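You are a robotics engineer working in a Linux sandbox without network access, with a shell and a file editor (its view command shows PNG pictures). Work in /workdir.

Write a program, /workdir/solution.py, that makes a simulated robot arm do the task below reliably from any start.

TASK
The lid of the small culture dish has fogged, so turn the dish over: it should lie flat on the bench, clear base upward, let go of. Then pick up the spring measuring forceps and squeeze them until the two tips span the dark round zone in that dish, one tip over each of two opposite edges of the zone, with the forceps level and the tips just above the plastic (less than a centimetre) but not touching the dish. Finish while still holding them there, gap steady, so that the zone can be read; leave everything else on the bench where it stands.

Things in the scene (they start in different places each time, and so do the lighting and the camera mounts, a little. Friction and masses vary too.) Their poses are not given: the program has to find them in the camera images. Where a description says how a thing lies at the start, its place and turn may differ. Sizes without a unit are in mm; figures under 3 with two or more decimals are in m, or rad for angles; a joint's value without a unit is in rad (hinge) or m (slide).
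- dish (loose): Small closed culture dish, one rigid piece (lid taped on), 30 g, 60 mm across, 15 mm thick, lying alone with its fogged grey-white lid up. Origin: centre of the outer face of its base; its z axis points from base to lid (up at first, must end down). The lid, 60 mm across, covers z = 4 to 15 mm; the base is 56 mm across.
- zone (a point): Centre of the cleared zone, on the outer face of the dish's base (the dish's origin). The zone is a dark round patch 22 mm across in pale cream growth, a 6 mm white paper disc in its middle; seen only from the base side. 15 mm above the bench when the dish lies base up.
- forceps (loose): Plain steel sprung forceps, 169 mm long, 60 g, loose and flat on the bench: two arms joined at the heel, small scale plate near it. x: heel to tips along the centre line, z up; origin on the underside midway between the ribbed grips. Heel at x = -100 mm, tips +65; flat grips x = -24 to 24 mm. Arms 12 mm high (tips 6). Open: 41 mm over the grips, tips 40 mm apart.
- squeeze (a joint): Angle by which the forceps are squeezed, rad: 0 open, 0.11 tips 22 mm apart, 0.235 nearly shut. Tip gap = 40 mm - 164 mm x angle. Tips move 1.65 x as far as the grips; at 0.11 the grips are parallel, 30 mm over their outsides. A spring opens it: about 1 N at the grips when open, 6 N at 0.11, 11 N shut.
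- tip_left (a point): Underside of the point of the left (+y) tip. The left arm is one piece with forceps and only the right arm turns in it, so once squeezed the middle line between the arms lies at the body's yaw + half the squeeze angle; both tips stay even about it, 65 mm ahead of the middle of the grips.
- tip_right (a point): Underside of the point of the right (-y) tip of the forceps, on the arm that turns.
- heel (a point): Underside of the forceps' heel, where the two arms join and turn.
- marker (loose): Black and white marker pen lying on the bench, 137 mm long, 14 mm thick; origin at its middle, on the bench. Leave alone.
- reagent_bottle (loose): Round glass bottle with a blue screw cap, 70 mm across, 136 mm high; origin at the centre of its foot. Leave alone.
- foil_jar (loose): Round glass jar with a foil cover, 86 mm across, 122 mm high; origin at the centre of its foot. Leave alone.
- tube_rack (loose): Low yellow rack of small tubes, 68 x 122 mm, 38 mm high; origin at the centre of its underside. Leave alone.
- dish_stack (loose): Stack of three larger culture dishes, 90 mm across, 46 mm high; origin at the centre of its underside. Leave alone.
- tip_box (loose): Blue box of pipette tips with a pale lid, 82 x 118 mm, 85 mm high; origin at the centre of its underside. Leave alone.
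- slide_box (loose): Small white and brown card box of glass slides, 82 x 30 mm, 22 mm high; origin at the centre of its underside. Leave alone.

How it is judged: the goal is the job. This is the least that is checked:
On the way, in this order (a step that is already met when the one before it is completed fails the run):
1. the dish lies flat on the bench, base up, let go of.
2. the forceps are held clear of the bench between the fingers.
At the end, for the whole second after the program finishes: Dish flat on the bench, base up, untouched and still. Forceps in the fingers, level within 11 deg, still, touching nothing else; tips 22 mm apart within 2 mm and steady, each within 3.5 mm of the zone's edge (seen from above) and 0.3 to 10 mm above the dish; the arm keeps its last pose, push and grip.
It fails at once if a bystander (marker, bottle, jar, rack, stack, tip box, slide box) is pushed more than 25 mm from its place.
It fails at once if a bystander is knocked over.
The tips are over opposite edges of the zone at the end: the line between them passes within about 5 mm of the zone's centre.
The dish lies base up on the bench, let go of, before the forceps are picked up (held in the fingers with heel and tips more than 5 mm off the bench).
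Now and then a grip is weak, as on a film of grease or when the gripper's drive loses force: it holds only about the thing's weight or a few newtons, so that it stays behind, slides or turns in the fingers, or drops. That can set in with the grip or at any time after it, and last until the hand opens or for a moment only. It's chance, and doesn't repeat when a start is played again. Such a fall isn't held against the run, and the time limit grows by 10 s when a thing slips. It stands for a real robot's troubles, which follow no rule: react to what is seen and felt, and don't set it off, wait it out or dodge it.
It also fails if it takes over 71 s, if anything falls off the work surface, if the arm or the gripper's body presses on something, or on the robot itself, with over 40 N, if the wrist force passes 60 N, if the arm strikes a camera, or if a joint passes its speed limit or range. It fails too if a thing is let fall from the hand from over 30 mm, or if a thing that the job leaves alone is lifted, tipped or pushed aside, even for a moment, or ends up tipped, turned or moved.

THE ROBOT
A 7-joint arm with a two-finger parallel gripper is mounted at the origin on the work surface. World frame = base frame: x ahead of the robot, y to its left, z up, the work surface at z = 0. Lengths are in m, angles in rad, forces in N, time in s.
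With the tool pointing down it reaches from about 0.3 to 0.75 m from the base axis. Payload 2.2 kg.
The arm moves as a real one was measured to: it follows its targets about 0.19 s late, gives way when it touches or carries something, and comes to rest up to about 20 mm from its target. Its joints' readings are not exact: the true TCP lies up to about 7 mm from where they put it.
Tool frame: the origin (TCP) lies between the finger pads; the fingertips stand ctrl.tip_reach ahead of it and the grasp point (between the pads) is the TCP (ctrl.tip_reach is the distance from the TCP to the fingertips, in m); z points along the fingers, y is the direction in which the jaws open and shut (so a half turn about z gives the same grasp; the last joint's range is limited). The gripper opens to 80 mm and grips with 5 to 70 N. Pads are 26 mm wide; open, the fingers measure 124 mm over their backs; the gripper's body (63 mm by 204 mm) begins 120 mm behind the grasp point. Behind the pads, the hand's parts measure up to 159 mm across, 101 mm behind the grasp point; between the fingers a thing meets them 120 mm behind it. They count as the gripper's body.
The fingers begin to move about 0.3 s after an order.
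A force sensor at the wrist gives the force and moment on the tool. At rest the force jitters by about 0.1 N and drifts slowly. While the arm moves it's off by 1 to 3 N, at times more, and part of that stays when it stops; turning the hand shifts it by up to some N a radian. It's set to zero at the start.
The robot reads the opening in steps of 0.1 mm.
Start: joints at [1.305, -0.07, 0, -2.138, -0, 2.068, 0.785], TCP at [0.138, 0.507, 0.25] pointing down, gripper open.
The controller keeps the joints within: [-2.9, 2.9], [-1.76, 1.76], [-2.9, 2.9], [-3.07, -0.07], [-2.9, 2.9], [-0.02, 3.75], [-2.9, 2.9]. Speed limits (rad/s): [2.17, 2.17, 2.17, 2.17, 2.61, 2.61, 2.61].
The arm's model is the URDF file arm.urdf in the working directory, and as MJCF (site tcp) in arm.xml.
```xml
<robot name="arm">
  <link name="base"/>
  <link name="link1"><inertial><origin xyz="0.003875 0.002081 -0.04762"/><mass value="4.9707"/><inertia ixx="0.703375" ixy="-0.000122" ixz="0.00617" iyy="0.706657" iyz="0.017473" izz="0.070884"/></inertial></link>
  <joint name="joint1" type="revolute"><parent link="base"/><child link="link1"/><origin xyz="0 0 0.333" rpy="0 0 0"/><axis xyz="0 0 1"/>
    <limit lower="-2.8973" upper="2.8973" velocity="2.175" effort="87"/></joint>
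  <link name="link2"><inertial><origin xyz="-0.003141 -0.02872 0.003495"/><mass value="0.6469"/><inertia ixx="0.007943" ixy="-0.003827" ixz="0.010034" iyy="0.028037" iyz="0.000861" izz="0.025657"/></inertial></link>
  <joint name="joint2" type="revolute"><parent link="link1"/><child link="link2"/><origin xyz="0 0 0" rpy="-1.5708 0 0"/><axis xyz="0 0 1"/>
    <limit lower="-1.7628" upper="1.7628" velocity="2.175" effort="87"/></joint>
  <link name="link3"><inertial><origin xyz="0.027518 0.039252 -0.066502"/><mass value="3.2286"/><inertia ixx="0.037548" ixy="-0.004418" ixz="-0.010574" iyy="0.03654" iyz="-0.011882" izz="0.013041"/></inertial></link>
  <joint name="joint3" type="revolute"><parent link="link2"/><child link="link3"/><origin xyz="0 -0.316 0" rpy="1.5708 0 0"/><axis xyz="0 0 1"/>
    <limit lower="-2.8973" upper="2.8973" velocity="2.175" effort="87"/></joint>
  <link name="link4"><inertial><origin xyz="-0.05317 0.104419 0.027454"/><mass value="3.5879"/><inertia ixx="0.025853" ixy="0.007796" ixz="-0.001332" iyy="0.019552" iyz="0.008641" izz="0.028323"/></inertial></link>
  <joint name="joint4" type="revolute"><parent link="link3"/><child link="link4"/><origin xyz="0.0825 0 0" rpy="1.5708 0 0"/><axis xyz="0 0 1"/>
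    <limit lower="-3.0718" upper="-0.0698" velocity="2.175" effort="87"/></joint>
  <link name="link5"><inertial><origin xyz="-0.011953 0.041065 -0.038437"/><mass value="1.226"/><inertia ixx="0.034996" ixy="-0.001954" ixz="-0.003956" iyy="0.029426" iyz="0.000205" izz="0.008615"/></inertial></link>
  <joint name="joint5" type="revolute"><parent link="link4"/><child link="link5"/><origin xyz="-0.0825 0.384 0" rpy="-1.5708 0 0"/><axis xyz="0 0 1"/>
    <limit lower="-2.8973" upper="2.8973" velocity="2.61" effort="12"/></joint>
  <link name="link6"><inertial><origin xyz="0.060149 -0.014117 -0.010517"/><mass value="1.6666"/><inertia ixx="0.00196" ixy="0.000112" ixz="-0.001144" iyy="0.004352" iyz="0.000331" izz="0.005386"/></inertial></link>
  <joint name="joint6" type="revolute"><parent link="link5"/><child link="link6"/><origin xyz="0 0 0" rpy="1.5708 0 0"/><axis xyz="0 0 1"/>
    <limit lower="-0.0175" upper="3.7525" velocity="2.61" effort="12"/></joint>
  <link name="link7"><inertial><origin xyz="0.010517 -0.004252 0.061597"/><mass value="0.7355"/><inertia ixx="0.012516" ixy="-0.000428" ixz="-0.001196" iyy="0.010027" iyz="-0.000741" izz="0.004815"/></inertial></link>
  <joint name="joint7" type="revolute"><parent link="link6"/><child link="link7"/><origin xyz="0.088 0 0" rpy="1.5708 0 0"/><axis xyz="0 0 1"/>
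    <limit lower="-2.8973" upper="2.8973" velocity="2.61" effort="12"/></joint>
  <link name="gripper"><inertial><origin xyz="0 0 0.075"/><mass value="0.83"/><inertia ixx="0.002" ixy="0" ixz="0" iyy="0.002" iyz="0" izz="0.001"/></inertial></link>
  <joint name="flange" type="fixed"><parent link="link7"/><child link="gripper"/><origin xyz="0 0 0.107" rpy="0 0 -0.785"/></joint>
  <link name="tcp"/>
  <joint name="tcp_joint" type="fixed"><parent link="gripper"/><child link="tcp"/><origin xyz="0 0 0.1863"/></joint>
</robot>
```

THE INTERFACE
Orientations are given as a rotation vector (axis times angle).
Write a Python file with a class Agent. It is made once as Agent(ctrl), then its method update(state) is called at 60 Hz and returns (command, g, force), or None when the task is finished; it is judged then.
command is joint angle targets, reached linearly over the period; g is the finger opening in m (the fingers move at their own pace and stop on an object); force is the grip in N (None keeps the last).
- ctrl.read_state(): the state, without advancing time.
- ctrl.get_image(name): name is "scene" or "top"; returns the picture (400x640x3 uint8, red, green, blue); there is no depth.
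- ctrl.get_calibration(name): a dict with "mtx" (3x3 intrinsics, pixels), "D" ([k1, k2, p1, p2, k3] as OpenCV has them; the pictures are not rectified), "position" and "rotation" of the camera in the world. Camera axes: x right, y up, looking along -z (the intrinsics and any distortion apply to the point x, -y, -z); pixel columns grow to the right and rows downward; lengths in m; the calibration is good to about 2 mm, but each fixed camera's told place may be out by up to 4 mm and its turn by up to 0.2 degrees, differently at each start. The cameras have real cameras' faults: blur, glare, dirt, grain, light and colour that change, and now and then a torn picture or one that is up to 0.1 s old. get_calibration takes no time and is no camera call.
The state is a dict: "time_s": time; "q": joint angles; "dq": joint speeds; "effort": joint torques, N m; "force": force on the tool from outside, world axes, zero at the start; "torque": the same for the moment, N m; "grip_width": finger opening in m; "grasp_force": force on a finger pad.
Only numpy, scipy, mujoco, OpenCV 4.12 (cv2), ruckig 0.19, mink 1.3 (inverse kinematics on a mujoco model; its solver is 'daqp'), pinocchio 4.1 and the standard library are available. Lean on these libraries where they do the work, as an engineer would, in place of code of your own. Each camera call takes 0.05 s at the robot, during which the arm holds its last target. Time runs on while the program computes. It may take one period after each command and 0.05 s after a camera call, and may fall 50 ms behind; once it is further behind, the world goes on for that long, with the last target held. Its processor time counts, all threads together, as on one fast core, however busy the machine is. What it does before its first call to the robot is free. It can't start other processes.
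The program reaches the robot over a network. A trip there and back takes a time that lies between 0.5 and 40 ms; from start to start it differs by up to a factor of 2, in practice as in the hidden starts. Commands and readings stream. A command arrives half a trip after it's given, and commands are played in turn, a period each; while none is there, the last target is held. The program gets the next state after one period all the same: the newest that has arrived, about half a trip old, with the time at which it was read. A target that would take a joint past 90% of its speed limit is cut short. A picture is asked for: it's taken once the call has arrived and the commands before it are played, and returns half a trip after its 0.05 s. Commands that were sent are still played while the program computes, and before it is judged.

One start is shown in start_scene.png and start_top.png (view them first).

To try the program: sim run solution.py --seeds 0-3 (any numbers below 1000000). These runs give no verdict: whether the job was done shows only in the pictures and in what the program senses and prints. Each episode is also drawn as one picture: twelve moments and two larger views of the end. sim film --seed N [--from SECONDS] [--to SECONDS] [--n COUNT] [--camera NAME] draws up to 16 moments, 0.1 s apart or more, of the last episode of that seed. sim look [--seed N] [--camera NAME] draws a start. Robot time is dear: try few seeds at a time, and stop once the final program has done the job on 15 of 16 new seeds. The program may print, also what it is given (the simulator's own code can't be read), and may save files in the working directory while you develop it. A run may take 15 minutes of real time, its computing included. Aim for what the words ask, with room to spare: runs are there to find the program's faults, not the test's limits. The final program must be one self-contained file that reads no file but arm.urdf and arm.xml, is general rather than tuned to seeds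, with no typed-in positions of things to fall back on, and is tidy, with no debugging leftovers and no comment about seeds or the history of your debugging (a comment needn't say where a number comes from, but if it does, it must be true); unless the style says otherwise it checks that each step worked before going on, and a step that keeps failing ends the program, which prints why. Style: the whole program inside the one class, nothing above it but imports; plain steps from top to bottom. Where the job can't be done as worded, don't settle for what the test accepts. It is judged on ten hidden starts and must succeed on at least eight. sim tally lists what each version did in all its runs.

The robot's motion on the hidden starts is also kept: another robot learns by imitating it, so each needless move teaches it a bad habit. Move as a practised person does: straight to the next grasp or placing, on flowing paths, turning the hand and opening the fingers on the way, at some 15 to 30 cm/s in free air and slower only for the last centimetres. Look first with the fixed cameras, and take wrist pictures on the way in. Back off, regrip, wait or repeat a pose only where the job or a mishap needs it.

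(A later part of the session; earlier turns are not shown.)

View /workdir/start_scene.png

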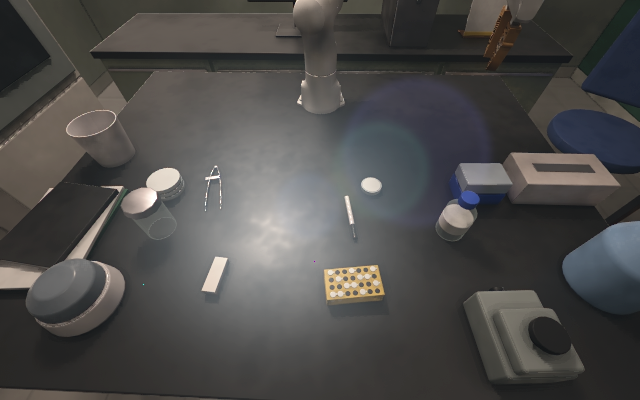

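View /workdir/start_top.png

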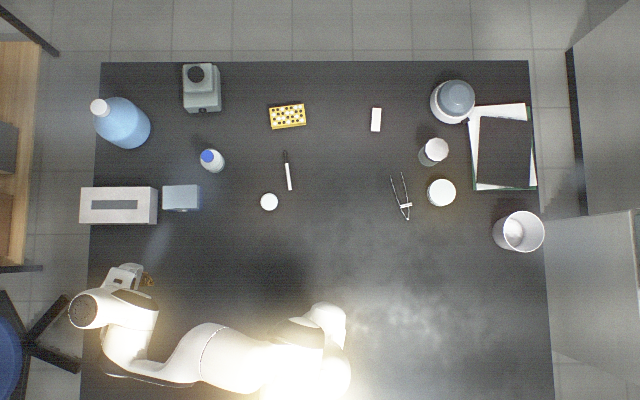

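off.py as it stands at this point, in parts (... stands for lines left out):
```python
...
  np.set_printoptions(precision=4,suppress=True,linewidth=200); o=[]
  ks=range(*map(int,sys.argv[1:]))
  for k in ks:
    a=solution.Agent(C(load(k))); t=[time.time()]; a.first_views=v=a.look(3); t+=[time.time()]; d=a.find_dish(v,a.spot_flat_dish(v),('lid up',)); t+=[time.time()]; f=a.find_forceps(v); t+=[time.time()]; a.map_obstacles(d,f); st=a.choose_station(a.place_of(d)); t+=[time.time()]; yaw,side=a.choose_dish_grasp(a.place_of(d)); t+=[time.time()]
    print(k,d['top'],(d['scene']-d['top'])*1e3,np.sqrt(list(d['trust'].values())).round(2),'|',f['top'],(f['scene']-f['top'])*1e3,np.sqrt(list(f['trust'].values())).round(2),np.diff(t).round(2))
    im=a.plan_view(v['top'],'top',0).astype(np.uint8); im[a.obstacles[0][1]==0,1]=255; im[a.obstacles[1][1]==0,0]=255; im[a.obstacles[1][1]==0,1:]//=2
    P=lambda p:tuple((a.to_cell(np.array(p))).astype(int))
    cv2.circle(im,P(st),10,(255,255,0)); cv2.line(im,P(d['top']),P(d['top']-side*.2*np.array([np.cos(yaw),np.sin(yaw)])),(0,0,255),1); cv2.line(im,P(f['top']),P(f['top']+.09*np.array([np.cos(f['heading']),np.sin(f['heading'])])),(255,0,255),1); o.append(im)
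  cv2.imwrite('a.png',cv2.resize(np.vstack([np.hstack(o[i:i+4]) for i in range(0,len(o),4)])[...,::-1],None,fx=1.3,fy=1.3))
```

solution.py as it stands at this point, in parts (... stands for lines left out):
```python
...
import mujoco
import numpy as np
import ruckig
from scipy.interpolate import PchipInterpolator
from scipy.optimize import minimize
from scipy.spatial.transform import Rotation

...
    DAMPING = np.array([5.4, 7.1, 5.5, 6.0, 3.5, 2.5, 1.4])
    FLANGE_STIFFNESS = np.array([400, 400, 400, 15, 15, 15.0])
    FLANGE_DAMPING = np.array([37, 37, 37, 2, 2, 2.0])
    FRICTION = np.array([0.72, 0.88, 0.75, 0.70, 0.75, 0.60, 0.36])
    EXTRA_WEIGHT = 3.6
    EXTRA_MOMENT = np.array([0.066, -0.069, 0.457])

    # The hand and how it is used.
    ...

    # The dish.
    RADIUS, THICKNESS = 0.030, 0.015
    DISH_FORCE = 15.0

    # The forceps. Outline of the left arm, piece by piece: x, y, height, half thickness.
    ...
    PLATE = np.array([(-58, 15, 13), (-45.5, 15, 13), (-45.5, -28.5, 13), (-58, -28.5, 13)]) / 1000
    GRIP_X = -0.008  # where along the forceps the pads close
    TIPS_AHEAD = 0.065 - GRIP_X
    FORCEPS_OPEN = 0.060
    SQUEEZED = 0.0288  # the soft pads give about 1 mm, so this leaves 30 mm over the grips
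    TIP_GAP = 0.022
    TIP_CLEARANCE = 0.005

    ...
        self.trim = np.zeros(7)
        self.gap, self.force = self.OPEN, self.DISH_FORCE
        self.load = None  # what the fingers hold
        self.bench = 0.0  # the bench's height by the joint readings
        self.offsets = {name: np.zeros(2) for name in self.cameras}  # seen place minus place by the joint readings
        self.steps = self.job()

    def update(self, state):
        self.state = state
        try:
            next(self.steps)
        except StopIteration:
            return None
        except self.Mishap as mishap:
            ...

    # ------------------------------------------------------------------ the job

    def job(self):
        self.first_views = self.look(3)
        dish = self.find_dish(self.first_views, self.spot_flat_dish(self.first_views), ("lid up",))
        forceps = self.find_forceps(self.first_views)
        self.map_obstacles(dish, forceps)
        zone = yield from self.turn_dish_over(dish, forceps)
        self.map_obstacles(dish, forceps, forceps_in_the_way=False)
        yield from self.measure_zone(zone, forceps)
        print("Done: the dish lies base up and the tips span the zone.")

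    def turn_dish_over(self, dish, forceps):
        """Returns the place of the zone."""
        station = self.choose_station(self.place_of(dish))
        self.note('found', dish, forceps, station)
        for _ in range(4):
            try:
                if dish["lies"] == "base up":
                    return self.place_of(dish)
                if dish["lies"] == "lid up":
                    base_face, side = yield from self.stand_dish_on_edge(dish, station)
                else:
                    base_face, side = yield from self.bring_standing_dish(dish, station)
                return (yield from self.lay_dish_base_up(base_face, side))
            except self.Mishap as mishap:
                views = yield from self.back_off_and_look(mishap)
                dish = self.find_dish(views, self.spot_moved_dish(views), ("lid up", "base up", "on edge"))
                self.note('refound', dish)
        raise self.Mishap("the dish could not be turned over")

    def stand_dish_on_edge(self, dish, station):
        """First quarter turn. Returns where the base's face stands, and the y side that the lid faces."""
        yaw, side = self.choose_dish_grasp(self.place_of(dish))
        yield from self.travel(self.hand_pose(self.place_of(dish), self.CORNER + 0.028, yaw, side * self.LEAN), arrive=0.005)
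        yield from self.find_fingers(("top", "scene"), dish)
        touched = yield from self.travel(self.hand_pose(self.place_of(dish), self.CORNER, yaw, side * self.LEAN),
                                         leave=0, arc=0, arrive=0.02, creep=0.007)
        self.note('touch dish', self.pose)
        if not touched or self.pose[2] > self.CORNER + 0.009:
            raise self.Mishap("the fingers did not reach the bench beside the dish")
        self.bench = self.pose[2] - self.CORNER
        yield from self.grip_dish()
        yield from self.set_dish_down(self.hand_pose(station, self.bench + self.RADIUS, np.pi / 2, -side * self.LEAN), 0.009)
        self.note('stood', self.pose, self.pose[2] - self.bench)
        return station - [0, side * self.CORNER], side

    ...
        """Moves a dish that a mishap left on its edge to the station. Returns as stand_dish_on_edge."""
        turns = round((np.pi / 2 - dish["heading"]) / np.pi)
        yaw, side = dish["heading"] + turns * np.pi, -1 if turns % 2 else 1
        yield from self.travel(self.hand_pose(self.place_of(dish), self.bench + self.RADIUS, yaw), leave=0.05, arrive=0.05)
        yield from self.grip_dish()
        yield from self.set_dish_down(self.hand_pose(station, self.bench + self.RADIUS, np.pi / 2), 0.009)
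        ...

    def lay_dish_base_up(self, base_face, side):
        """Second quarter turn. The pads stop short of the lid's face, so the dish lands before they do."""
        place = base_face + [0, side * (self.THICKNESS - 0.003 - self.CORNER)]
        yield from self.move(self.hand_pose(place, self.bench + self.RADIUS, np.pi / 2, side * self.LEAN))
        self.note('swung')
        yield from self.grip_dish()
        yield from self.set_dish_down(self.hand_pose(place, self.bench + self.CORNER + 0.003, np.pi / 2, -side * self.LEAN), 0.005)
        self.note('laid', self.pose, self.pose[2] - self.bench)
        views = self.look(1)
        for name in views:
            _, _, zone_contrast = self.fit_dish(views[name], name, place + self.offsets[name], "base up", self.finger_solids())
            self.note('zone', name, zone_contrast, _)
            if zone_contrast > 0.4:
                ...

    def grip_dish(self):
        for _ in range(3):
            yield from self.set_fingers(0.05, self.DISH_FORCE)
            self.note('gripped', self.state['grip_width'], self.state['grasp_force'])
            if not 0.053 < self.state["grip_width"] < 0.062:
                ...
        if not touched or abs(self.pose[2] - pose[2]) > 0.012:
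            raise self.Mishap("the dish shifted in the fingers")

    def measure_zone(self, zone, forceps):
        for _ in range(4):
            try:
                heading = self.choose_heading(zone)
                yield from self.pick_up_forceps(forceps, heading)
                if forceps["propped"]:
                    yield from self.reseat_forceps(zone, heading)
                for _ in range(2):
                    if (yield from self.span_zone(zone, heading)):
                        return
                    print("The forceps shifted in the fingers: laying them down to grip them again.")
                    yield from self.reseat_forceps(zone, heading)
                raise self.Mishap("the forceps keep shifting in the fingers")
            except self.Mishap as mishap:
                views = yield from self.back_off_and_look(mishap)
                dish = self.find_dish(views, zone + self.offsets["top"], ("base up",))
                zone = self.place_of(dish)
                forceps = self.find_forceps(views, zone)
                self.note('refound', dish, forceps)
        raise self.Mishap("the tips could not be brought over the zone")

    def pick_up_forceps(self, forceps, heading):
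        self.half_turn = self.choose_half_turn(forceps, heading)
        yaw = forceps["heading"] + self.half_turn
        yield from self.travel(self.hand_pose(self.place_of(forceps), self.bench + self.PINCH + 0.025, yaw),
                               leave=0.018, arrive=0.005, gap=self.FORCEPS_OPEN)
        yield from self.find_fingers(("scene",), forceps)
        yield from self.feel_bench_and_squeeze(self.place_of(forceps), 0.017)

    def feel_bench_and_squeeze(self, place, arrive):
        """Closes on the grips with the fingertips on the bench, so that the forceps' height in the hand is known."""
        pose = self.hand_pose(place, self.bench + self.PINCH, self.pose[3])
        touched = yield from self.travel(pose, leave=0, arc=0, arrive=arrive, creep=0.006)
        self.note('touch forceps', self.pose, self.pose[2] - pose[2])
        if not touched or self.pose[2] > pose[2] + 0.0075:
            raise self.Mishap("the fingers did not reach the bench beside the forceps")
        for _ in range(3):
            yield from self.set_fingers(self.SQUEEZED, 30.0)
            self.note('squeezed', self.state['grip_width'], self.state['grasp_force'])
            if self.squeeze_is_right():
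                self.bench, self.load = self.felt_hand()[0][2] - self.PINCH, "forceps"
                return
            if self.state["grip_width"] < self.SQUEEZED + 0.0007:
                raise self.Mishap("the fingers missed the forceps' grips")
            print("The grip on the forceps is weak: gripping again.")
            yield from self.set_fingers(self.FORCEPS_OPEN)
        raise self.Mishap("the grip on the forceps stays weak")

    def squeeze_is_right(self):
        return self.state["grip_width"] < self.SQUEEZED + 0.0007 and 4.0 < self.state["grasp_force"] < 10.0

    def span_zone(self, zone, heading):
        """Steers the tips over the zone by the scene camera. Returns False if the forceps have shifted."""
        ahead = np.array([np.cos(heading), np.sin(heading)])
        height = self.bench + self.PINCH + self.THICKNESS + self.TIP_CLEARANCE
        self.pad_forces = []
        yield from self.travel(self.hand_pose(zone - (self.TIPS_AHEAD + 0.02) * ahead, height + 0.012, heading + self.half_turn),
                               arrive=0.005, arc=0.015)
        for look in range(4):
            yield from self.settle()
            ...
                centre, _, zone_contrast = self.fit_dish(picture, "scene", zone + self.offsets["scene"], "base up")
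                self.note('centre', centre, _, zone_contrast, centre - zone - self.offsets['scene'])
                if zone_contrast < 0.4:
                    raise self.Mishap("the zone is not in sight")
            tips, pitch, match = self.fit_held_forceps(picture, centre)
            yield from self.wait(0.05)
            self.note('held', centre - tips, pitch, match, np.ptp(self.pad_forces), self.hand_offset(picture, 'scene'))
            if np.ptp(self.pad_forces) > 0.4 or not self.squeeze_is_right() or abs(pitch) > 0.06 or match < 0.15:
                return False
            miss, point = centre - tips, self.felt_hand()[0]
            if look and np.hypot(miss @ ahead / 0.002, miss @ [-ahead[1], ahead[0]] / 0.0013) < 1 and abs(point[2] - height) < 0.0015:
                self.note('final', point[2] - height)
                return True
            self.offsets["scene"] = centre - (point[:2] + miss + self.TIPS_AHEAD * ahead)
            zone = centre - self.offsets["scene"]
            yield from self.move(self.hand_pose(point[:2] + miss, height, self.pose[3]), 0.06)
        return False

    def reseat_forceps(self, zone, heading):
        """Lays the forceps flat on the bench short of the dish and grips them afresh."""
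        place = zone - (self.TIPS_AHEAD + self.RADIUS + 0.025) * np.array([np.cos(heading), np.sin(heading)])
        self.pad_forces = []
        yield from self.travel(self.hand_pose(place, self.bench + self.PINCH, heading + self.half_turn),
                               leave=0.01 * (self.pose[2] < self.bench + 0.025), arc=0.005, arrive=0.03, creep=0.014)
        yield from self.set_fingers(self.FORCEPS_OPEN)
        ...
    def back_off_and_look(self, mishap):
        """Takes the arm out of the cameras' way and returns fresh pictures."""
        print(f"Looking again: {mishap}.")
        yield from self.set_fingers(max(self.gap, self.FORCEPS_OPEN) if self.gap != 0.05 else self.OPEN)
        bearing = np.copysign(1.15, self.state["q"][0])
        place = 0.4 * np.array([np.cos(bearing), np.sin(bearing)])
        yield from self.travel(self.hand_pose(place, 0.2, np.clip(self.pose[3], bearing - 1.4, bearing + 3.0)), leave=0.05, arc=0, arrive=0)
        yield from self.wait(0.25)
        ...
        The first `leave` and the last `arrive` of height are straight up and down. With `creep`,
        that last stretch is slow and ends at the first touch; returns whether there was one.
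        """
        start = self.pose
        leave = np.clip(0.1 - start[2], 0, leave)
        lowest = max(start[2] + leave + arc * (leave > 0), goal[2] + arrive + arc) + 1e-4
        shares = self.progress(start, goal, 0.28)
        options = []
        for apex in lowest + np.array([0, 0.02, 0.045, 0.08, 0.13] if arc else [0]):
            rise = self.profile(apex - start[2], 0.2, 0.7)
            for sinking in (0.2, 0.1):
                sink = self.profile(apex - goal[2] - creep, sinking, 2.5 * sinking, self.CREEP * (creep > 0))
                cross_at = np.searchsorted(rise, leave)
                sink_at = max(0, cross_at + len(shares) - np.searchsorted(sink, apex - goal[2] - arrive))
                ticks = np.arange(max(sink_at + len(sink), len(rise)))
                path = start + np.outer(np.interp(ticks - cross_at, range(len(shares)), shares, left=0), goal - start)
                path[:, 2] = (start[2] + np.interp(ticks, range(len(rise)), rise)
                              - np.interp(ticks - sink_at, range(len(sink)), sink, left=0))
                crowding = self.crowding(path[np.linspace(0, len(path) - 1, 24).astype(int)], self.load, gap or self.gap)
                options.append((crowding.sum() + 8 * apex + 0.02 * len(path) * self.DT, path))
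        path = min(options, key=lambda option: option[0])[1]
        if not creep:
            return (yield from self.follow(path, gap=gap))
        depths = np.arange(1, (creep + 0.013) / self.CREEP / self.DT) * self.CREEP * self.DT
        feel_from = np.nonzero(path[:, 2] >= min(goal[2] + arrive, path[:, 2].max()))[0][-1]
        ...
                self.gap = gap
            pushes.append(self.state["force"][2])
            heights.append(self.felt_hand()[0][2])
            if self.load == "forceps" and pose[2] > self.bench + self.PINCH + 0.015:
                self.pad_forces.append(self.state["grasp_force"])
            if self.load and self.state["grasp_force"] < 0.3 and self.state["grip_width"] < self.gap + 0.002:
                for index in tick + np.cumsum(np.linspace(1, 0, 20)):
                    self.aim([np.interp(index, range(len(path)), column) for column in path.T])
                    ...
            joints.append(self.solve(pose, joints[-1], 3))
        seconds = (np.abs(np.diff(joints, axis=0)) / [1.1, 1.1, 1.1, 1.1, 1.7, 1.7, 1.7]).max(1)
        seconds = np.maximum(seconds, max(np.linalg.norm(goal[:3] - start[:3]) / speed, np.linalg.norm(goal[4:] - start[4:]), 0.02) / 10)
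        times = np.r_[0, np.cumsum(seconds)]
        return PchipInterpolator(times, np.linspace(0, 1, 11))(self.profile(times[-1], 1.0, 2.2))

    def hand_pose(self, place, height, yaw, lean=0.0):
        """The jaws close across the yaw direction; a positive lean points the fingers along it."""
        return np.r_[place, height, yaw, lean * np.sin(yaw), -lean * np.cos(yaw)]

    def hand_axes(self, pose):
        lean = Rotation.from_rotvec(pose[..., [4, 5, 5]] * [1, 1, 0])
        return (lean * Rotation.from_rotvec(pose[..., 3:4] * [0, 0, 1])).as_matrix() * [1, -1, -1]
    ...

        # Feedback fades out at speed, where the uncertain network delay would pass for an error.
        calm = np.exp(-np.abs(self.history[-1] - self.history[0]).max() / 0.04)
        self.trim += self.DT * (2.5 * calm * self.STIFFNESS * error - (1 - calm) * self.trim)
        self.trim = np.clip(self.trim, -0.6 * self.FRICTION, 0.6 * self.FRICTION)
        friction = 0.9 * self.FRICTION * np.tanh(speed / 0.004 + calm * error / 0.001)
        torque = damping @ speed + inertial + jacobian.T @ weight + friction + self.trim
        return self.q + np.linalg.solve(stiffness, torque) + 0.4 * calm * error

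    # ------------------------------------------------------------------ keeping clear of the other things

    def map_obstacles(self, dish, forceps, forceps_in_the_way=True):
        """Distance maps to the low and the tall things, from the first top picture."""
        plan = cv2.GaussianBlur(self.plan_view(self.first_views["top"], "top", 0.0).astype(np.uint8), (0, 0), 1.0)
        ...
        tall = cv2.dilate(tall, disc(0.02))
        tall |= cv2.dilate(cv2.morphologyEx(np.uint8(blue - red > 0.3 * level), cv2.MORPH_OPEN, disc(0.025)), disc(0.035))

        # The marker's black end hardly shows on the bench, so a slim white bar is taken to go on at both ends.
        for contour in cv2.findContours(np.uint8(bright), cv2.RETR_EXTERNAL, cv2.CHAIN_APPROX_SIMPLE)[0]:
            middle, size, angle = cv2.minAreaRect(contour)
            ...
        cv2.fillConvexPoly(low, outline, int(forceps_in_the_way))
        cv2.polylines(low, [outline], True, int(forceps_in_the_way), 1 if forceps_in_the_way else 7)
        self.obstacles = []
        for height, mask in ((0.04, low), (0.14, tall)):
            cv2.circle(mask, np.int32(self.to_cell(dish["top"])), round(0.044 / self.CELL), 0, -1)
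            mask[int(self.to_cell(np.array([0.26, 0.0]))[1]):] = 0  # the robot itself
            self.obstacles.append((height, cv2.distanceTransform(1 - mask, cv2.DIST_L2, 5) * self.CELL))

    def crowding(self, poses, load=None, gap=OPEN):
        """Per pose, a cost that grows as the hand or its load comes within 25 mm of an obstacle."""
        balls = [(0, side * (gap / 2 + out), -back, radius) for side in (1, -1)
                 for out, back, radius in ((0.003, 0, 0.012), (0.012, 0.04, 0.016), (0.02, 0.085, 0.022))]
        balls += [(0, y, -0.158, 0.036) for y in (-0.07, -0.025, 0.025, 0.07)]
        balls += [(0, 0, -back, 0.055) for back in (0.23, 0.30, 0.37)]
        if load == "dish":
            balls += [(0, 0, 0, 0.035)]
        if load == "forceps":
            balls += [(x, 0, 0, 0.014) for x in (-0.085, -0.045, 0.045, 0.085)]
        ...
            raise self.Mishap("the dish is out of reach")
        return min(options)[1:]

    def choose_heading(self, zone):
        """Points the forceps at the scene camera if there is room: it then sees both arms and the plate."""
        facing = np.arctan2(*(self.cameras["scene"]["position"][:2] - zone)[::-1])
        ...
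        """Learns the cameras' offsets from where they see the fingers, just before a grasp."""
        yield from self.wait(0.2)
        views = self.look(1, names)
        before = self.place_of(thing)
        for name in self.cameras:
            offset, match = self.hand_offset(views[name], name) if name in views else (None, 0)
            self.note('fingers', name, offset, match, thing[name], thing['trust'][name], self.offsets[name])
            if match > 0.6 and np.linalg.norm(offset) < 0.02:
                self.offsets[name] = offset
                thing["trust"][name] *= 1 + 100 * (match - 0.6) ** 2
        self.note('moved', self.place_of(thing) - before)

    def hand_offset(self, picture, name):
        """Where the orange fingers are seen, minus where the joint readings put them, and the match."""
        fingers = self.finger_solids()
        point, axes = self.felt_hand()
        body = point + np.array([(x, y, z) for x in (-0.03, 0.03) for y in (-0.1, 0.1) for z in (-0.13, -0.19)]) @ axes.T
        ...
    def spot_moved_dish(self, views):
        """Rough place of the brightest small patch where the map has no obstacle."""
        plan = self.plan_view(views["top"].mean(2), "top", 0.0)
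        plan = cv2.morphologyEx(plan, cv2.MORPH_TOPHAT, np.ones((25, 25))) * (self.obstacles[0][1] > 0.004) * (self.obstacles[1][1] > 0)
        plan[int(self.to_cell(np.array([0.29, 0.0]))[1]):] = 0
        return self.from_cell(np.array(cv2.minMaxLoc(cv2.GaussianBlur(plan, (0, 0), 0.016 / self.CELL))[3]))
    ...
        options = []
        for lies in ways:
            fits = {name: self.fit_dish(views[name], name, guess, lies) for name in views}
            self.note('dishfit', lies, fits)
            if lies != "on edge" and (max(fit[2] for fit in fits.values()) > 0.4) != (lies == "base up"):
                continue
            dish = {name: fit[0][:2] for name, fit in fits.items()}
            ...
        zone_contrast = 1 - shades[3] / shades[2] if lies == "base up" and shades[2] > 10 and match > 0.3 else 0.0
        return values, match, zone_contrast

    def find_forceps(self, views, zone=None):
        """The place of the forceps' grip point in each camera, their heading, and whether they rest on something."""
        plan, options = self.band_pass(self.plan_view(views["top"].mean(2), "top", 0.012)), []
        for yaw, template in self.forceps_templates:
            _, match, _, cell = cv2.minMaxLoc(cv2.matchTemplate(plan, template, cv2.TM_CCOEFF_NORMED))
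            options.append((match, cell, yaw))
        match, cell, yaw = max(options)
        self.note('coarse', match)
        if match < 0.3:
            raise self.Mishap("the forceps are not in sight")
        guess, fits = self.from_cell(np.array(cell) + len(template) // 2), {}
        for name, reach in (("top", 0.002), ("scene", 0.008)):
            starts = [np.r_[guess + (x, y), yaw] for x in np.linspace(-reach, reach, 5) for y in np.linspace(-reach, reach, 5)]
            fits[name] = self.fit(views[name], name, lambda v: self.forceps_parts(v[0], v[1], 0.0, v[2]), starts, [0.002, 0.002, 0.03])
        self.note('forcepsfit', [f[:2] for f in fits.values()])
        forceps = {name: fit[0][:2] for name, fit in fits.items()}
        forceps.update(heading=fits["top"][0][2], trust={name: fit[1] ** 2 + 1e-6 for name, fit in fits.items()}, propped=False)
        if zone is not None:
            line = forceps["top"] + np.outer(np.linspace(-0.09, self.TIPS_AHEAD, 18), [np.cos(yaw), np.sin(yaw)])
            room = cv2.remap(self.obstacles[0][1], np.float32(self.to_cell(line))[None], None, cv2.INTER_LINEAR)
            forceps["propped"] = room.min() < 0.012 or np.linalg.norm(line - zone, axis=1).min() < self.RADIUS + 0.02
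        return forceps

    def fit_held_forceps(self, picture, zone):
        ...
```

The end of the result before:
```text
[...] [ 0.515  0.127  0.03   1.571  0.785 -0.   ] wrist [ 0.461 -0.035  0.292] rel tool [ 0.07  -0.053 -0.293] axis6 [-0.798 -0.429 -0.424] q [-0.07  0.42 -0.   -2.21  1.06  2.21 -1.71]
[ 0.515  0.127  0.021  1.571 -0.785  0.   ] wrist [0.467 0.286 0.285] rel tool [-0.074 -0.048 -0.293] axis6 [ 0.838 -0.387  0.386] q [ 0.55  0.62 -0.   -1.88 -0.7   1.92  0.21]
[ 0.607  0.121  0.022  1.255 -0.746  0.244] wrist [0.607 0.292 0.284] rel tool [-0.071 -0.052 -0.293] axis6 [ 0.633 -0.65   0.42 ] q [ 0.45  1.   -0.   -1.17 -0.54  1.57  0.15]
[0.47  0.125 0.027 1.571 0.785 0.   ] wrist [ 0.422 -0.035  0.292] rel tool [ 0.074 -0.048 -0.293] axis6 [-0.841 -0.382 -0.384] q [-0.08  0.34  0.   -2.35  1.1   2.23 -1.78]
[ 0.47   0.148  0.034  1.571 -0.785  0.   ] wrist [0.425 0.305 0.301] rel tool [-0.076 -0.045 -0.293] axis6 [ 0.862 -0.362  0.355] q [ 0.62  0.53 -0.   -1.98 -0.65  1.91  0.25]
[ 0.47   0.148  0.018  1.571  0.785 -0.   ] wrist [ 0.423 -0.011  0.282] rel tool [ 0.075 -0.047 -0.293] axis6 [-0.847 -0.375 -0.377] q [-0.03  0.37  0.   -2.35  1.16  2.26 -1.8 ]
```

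```bash
cd /workdir; python - <<'E'
s=open('solution.py').read()
def rep(a,b):
    global s
    assert s.count(a)==1,(s.count(a),a)
    s=s.replace(a,b)
def between(a,b,new):
    global s
    i=s.index(a); j=s.index(b,i); s=s[:i]+new+s[j:]
rep("from scipy.interpolate import PchipInterpolator\n","from scipy.interpolate import CubicSpline\nfrom scipy.ndimage import gaussian_filter1d\n")
rep("[0.72, 0.88, 0.75, 0.70, 0.75, 0.60, 0.36]","[0.78, 1.03, 0.80, 0.76, 0.82, 0.62, 0.36]")
rep("EXTRA_WEIGHT = 3.6","EXTRA_WEIGHT = 3.7"); rep("[0.066, -0.069, 0.457]","[0.02, -0.01, 0.5]")
rep("2.5 * calm * self.STIFFNESS * error","4.0 * calm * stiffness @ error")
rep("friction = 0.9 *","friction = 0.88 *")
rep("FORCEPS_OPEN = 0.060","FORCEPS_OPEN = 0.058\n    TIGHT_OPEN, TIGHT_ROLL = 0.052, 0.14  # for forceps that lie beside something tall")
rep("""        self.bench = 0.0  #""","""        self.half_turn = 0.0  # the hand's yaw minus the held forceps' heading
        self.pad_forces = []  # felt while the forceps are carried
        self.bench = 0.0  #""")
rep("""        self.state = state
        try:""","""        self.state = state
        if self.load == "forceps" and (self.pose[2] > self.bench + self.PINCH + 0.015 or not self.squeeze_is_right()):
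            self.pad_forces.append(state["grasp_force"])
        try:""")
rep("""            if self.load == "forceps" and pose[2] > self.bench + self.PINCH + 0.015:
                self.pad_forces.append(self.state["grasp_force"])
""","")
between("    def job(self):","    def stand_dish_on_edge",'''    def job(self):
        dish, forceps = self.survey()
        self.map_obstacles(dish, forceps, forceps_in_the_way=True)
        zone = yield from self.turn_dish_over(dish)
        self.map_obstacles(dish, forceps, forceps_in_the_way=False)
        yield from self.measure_zone(zone, forceps)
        print("Done: the dish lies base up and the tips span the zone.")

    def survey(self):
        """Finds the dish and the forceps before the arm moves."""
        for _ in range(3):
            try:
                self.first_views = self.look(3)
                dish = self.find_dish(self.first_views, self.spot_flat_dish(self.first_views), ("lid up",))
                return dish, self.find_forceps(self.first_views, dish)
            except self.Mishap as mishap:
                trouble = mishap
        raise trouble

    def turn_dish_over(self, dish):
        """Returns the place of the zone."""
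        station, trouble = self.choose_station(self.place_of(dish)), None
        self.note('station', station)
        for _ in range(5):
            try:
                if trouble:
                    views = yield from self.back_off_and_look(trouble)
                    dish = self.find_dish(views, self.spot_moved_dish(views), ("lid up", "base up", "on edge"))
                    self.note('refound', dish)
                if dish["lies"] == "base up":
                    return self.place_of(dish)
                if dish["lies"] == "lid up":
                    base_face, side = yield from self.stand_dish_on_edge(dish, station)
                else:
                    base_face, side = yield from self.bring_standing_dish(dish, station)
                return (yield from self.lay_dish_base_up(base_face, side))
            except self.Mishap as mishap:
                trouble = mishap
        raise self.Mishap(f"the dish could not be turned over: {trouble}")

''')
rep("self.THICKNESS - 0.003 - self.CORNER","self.THICKNESS - 0.0015 - self.CORNER")
rep("self.bench + self.CORNER + 0.003, np.pi / 2, -side * self.LEAN), 0.005)","self.bench + self.CORNER, np.pi / 2, -side * self.LEAN), 0.006)")
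rep("-side * self.LEAN), 0.009)","-side * self.LEAN), 0.006)")
rep("self.note('laid', self.pose, self.pose[2] - self.bench)","self.note('laid', self.pose[2] - self.bench)")
rep("self.note('stood', self.pose, self.pose[2] - self.bench)","self.note('stood', self.pose[2] - self.bench)")
rep("""        views = self.look(1)
        for name in views:
            _, _, zone_contrast = self.fit_dish(views[name], name,""","""        for name in self.cameras:
            picture = self.look(1, (name,))[name]
            _, _, zone_contrast = self.fit_dish(picture, name,""")
between("    def measure_zone","    def squeeze_is_right",'''    def measure_zone(self, zone, forceps):
        trouble = None
        for _ in range(4):
            try:
                if trouble:
                    views = yield from self.back_off_and_look(trouble)
                    dish = self.find_dish(views, zone + self.offsets["top"], ("base up",))
                    zone, forceps = self.place_of(dish), self.find_forceps(views, dish)
                    self.note('refound', dish, forceps)
                heading = self.choose_heading(zone)
                yield from self.pick_up_forceps(forceps, heading)
                if trouble and self.may_be_propped(forceps, dish):
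                    yield from self.reseat_forceps(zone, heading)
                for _ in range(2):
                    if (yield from self.span_zone(zone, heading)):
                        return
                    print("The forceps do not sit right in the fingers: laying them down to grip them again.")
                    yield from self.reseat_forceps(zone, heading)
                raise self.Mishap("the forceps will not sit right in the fingers")
            except self.Mishap as mishap:
                trouble = mishap
        raise self.Mishap(f"the tips could not be brought over the zone: {trouble}")

    def pick_up_forceps(self, forceps, heading):
        self.half_turn = self.choose_half_turn(forceps, heading)
        yaw = forceps["heading"] + self.half_turn
        gap, roll = self.choose_forceps_grasp(self.place_of(forceps), yaw)
        self.note('grasp', gap, roll)
        above = self.hand_pose(self.place_of(forceps), self.bench + self.PINCH + 0.027, yaw, roll=roll)
        yield from self.travel(above, leave=0.018, arrive=0.005, gap=gap)
        yield from self.find_fingers(("scene",), forceps)
        yield from self.feel_bench_and_squeeze(self.place_of(forceps), 0.017, roll)

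    def feel_bench_and_squeeze(self, place, arrive, roll=0.0):
        """Closes on the grips with the fingertips on the bench, so that the forceps' height in the hand is known."""
        raised = self.gap / 2 * np.sin(abs(roll))
        pose = self.hand_pose(place, self.bench + self.PINCH + raised, self.pose[3], roll=roll)
        touched = yield from self.travel(pose, leave=0, arc=0, arrive=arrive, creep=0.006)
        self.note('touch forceps', self.pose, self.pose[2] - pose[2])
        if not touched or self.pose[2] > pose[2] + 0.007:
            raise self.Mishap("the fingers did not reach the bench beside the forceps")
        if roll:  # the hand comes upright as the closing fingers make room
            self.gap = self.SQUEEZED
            yield from self.wait(0.1)
            yield from self.move(self.hand_pose(place, self.pose[2] - raised, self.pose[3]))
        for _ in range(3):
            yield from self.set_fingers(self.SQUEEZED, self.FORCEPS_FORCE)
            self.note('squeezed', self.state['grip_width'], self.state['grasp_force'], self.felt_hand()[0][2] - self.pose[2])
            if self.squeeze_is_right():
                self.bench, self.load, self.pad_forces = self.felt_hand()[0][2] - self.PINCH, "forceps", []
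                return
            if self.state["grip_width"] < self.SQUEEZED + 0.0007:
                raise self.Mishap("the fingers missed the forceps' grips")
            print("The grip on the forceps is weak: gripping again.")
            yield from self.set_fingers(self.TIGHT_OPEN)
        raise self.Mishap("the grip on the forceps stays weak")

''')
rep("    TIP_GAP = 0.022","    FORCEPS_FORCE = 30.0  # only a limit: the fingers stop at SQUEEZED\n    TIP_GAP = 0.022")
rep("""        self.pad_forces = []
        yield from self.travel(self.hand_pose(zone""","""        yield from self.travel(self.hand_pose(zone""")
rep("""        self.pad_forces = []
        yield from self.travel(self.hand_pose(place""","""        yield from self.travel(self.hand_pose(place""")
rep("""raise self.Mishap("the zone is not in sight")""","return False")
rep("""            self.offsets["scene"] = centre - (point[:2] + miss + self.TIPS_AHEAD * ahead)
            zone = centre - self.offsets["scene"]
""","")
rep("self.pose[3]), 0.06)","self.pose[3]), 0.08)")
rep("""        yield from self.set_fingers(max(self.gap, self.FORCEPS_OPEN) if self.gap != 0.05 else self.OPEN)
""","""        if self.gap in (self.DISH_SHUT, self.SQUEEZED):
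            yield from self.set_fingers(self.OPEN if self.gap == self.DISH_SHUT else self.TIGHT_OPEN)
""")
rep("self.set_fingers(0.05, self.DISH_FORCE)","self.set_fingers(self.DISH_SHUT, self.DISH_FORCE)")
rep("    DISH_FORCE = 15.0","    DISH_SHUT, DISH_FORCE = 0.05, 15.0  # the order for gripping it")
rep("yaw, side * self.LEAN), arrive=0.005)","yaw, side * self.LEAN), arrive=0.005, gap=self.OPEN)")
rep("yaw), leave=0.05, arrive=0.05)","yaw), arrive=0.05, gap=self.OPEN)")
between("        start = self.pose\n","        path = min(options",'''        start = self.pose
        leave = np.clip(0.1 - start[2], 0, leave)
        lowest = max(start[2] + leave + arc * (leave > 0), goal[2] + arrive + arc) + 1e-4
        shares = self.progress(start, goal, 0.26)
        options = []
        for extra in (0, 0.02, 0.045, 0.08, 0.13) if arc else (0,):
            apex = lowest + extra
            rise = self.profile(apex - start[2], 0.18, 0.7)
            for sinking, steeper in ((0.17, 0), (0.17, 0.6 * extra), (0.08, 0)):
                sink = self.profile(apex - goal[2] - creep, sinking, 3 * sinking, self.CREEP * (creep > 0))
                cross_at = np.searchsorted(rise, leave + steeper * (self.load == "forceps"))
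                sink_at = max(0, cross_at + len(shares) - np.searchsorted(sink, apex - goal[2] - arrive - steeper))
                ticks = np.arange(max(sink_at + len(sink), len(rise)))
                path = start + np.outer(np.interp(ticks - cross_at, range(len(shares)), shares, left=0), goal - start)
                path[:, 2] = (start[2] + np.interp(ticks, range(len(rise)), rise)
                              - np.interp(ticks - sink_at, range(len(sink)), sink, left=0))
                crowding = self.crowding(path[::6], self.load, gap or self.gap).sum()
                length = np.linalg.norm(np.diff(path[:, :3], axis=0), axis=1).sum()
                options.append((crowding + 12 * length + 0.5 * len(path) * self.DT, path))
''')
rep("""        times = np.r_[0, np.cumsum(seconds)]
        return PchipInterpolator(times, np.linspace(0, 1, 11))(self.profile(times[-1], 1.0, 2.2))""","""        times = np.r_[0, np.cumsum(gaussian_filter1d(seconds, 1.0))]
        return CubicSpline(times, np.linspace(0, 1, 11), bc_type="natural")(self.profile(times[-1], 1.0, 2.2))""")
between("    def hand_pose","    def hand_axes",'''    def hand_pose(self, place, height, yaw, lean=0.0, roll=0.0):
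        """The jaws close across the yaw direction; a positive lean points the fingers along it, a roll tips them about it."""
        return np.r_[place, height, yaw, lean * np.sin(yaw) + roll * np.cos(yaw), roll * np.sin(yaw) - lean * np.cos(yaw)]

''')
between("    def map_obstacles","        # The marker's black",'''    def map_obstacles(self, dish, forceps, forceps_in_the_way):
        """Distance maps to the low things, the rack and the tall things, from the first top picture."""
        plan = cv2.GaussianBlur(self.plan_view(self.first_views["top"], "top", 0.0).astype(np.uint8), (0, 0), 1.0)
        edges = cv2.morphologyEx(plan, cv2.MORPH_GRADIENT, np.ones((3, 3))).max(2)
        level = np.percentile(edges, 99)
        red, green, blue = cv2.split((np.float32(plan) - cv2.medianBlur(plan, 81)) / np.float32(level))
        lighter = np.maximum.reduce([red, green, blue])
        bright, yellow = lighter > 0.45, np.minimum(red, green) > blue + 0.15

        def patches(mask, narrowest, margin):
            discs = [cv2.getStructuringElement(cv2.MORPH_ELLIPSE, (round(size / self.CELL) | 1,) * 2) for size in (narrowest, 2 * margin)]
            return cv2.dilate(cv2.morphologyEx(np.uint8(mask), cv2.MORPH_OPEN, discs[0]), discs[1])

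        low = patches(bright | ((lighter > 0.08) & (edges > max(0.15 * level, 2.5 * np.median(edges)))), 0.006, 0.003)
        rack = patches(cv2.morphologyEx(np.uint8(yellow & bright), cv2.MORPH_CLOSE, np.ones((7, 7))), 0.04, 0.008)
        tall = patches(bright & ~yellow, 0.044, 0.01) | patches(blue - red > 0.3, 0.025, 0.018)

''')
rep("((0.04, low), (0.14, tall))","((0.022, low), (0.04, rack), (0.14, tall))")
rep("round(0.044 / self.CELL), 0, -1)","round((0.039 if mask is low else 0.046) / self.CELL), 0, -1)")
rep("(self.obstacles[0][1] > 0.004) * (self.obstacles[1][1] > 0)","np.all([room > 0 for _, room in self.obstacles], axis=0)")
rep("    def choose_heading(self, zone):",'''    def choose_forceps_grasp(self, place, yaw):
        """Opening and roll: upright, or narrower and tipped away from something tall."""
        grasps = [(self.FORCEPS_OPEN, 0.0), (self.TIGHT_OPEN, self.TIGHT_ROLL), (self.TIGHT_OPEN, -self.TIGHT_ROLL)]
        costs = [self.crowding([self.hand_pose(place, self.PINCH, yaw, roll=roll)], gap=gap, body=False)[0] + 0.4 * (roll != 0)
                 for gap, roll in grasps]
        self.note('costs', np.array(costs))
        return grasps[np.argmin(costs)]

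    def may_be_propped(self, forceps, dish):
        """Whether fallen forceps lie across the dish or another thing."""
        ahead = np.array([np.cos(forceps["heading"]), np.sin(forceps["heading"])])
        line = forceps["top"] + np.outer(np.linspace(-0.09, self.TIPS_AHEAD, 18), ahead)
        room = cv2.remap(self.obstacles[0][1], np.float32(self.to_cell(line))[None], None, cv2.INTER_LINEAR, borderMode=cv2.BORDER_REPLICATE)
        return room.min() < 0.012 or np.linalg.norm(line - dish["top"], axis=1).min() < self.RADIUS + 0.02

    def choose_heading(self, zone):''')
rep("def crowding(self, poses, load=None, gap=OPEN):","def crowding(self, poses, load=None, gap=OPEN, body=True):")
rep("""        balls += [(0, y, -0.158, 0.036) for y in (-0.07, -0.025, 0.025, 0.07)]
        balls += [(0, 0, -back, 0.055) for back in (0.23, 0.30, 0.37)]
""","""        if body:
            balls += [(0, y, -0.158, 0.036) for y in (-0.07, -0.025, 0.025, 0.07)]
            balls += [(0, 0, -back, 0.055) for back in (0.23, 0.30, 0.37)]
""")
between("        before = self.place_of(thing)","    def hand_offset",'''        before = self.place_of(thing)
        for name in views:
            offset, match = self.hand_offset(views[name], name)
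            self.note('fingers', name, offset, match, thing[name] - offset - before)
            if match > 0.7 and np.linalg.norm(offset) < 0.02:
                self.offsets[name] = offset
                thing["trust"][name] *= 1 + 150 * (match - 0.7) ** 2
        place = self.place_of(thing)
        self.offsets = {name: thing[name] - place for name in self.cameras}
        self.note('moved', place - before)

''')
rep('''    def find_forceps(self, views, zone=None):
        """The place of the forceps' grip point in each camera, their heading, and whether they rest on something."""''','''    def find_forceps(self, views, dish):
        """The place of the forceps' grip point in each camera, and their heading."""''')
between('''        forceps.update(heading=fits["top"]''',"        return forceps",'''        forceps.update(heading=fits["top"][0][2], trust={name: fit[1] ** 2 + 1e-6 for name, fit in fits.items()})

        # Glare can mislead the scene camera's fit; the cameras should differ here about as they do at the dish.
        expected = forceps["top"] + dish["scene"] - dish["top"]
        if min(dish["trust"].values()) > 0.6 and np.linalg.norm(forceps["scene"] - expected) > 0.005:
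            forceps["scene"] = expected
''')
rep("            self.note('dishfit', lies, fits)\n","            if len(ways) > 1: self.note('dishfit', lies, fits)\n")
rep("        self.note('forcepsfit', [f[:2] for f in fits.values()])\n","")
rep("        self.note('coarse', match)\n","")
open('solution.py','w').write(s)
o=open('off.py').read()
o=o.replace("a.find_forceps(v)","a.find_forceps(v,d)").replace("a.map_obstacles(d,f)","a.map_obstacles(d,f,True)").replace("a.obstacles[1][1]","a.obstacles[2][1]")
i=o.index("    print(k,"); j=o.index("\n",i)
o=o[:i]+"    ob=a.obstacles; a.map_obstacles(d,f,False); a.note=lambda *x:print(k,round(np.degrees(yaw)),side,st,*x,end=' '); print(a.choose_forceps_grasp(a.place_of(f),f['heading'])); a.obstacles=ob"+o[j:]
o=o.replace("    P=lambda","    im[a.obstacles[1][1]==0,2]=255\n    P=lambda").replace("o[i:i+4]","o[i:i+6]").replace("len(o),4)","len(o),6)").replace("fx=1.3,fy=1.3","fx=.9,fy=.9")
open('off.py','w').write(o)
E
python off.py 0 48
```

View /workdir/a.png

```text
0 93 -1 [ 0.485 -0.05 ] costs [0.9961 0.5079 2.209 ] (0.052, 0.14)
1 38 1 [ 0.47 -0.  ] costs [1.9681 3.3537 1.0672] (0.052, -0.14)
2 117 1 [0.485 0.125] costs [0.  0.4 0.4] (0.058, 0.0)
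3 95 -1 [ 0.47 -0.05] costs [3.4651 2.0178 3.9954] (0.052, 0.14)
4 98 1 [0.515 0.15 ] costs [0.  0.4 0.4] (0.058, 0.0)
5 141 -1 [ 0.485 -0.   ] costs [0.  0.4 0.4] (0.058, 0.0)
6 156 -1 [ 0.425 -0.025] costs [2.8164 4.1192 1.5506] (0.052, -0.14)
7 110 -1 [0.485 0.1  ] costs [0.  0.4 0.4] (0.058, 0.0)
8 85 1 [0.485 0.075] costs [0.621  1.5886 0.4353] (0.052, -0.14)
9 84 -1 [ 0.485 -0.075] costs [0.  0.4 0.4] (0.058, 0.0)
10 49 1 [0.485 0.025] costs [0.   0.41 0.4 ] (0.058, 0.0)
11 163 -1 [0.41 0.05] costs [1.0557 2.3837 0.531 ] (0.052, -0.14)
12 80 -1 [ 0.485 -0.05 ] costs [0.  0.4 0.4] (0.058, 0.0)
13 94 -1 [ 0.485 -0.075] costs [0.  0.4 0.4] (0.058, 0.0)
14 92 -1 [ 0.485 -0.05 ] costs [0.  0.4 0.4] (0.058, 0.0)
15 45 1 [ 0.515 -0.125] costs [0.  0.4 0.4] (0.058, 0.0)
16 120 -1 [ 0.485 -0.025] costs [0.  0.4 0.4] (0.058, 0.0)
17 114 -1 [ 0.485 -0.1  ] costs [0.  0.4 0.4] (0.058, 0.0)
18 85 -1 [ 0.44 -0.  ] costs [1.0969 0.7863 1.9697] (0.052, 0.14)
19 119 -1 [ 0.485 -0.075] costs [0.  0.4 0.4] (0.058, 0.0)
20 84 -1 [0.485 0.025] costs [0.  0.4 0.4] (0.058, 0.0)
21 43 1 [0.485 0.15 ] costs [0.3485 0.9548 0.4257] (0.058, 0.0)
22 85 -1 [ 0.485 -0.05 ] costs [0.     0.4    0.4166] (0.058, 0.0)
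23 161 -1 [ 0.47  -0.075] costs [0.  0.4 0.4] (0.058, 0.0)
24 127 -1 [ 0.485 -0.075] costs [0.  0.4 0.4] (0.058, 0.0)
25 97 1 [0.485 0.125] costs [0.  0.4 0.4] (0.058, 0.0)
26 45 1 [0.5   0.125] costs [0.  0.4 0.4] (0.058, 0.0)
27 85 -1 [ 0.485 -0.05 ] costs [0.  0.4 0.4] (0.058, 0.0)
28 91 1 [0.485 0.125] costs [0.  0.4 0.4] (0.058, 0.0)
29 175 -1 [0.485 0.05 ] costs [0.  0.4 0.4] (0.058, 0.0)
30 92 1 [0.485 0.075] costs [0.  0.4 0.4] (0.058, 0.0)
31 105 -1 [ 0.485 -0.   ] costs [0.  0.4 0.4] (0.058, 0.0)
32 139 -1 [ 0.53 -0.05] costs [0.  0.4 0.4] (0.058, 0.0)
33 95 -1 [0.41 0.05] costs [0.  0.4 0.4] (0.058, 0.0)
34 89 1 [0.47  0.075] costs [0.  0.4 0.4] (0.058, 0.0)
35 128 -1 [ 0.485 -0.075] costs [0.  0.4 0.4] (0.058, 0.0)
36 98 1 [0.485 0.125] costs [0.  0.4 0.4] (0.058, 0.0)
37 75 -1 [0.455 0.025] costs [0.  0.4 0.4] (0.058, 0.0)
38 85 1 [0.425 0.1  ] costs [1.1238 2.2412 0.6002] (0.052, -0.14)
39 107 -1 [0.47  0.025] costs [0.  0.4 0.4] (0.058, 0.0)
40 82 -1 [ 0.47 -0.  ] costs [0.  0.4 0.4] (0.058, 0.0)
41 91 1 [ 0.485 -0.025] costs [2.461  3.9344 1.219 ] (0.052, -0.14)
42 50 1 [ 0.485 -0.025] costs [0.7722 1.8884 0.4657] (0.052, -0.14)
43 48 1 [0.455 0.1  ] costs [0.0019 0.408  0.4   ] (0.058, 0.0)
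44 98 1 [ 0.485 -0.05 ] costs [0.3956 1.0151 0.4794] (0.058, 0.0)
45 99 1 [0.485 0.05 ] costs [0.2438 0.5341 0.6401] (0.058, 0.0)
46 95 1 [ 0.44  -0.025] costs [0.  0.4 0.4] (0.058, 0.0)
47 88 1 [0.485 0.125] costs [0.     0.4032 0.4   ] (0.058, 0.0)
```

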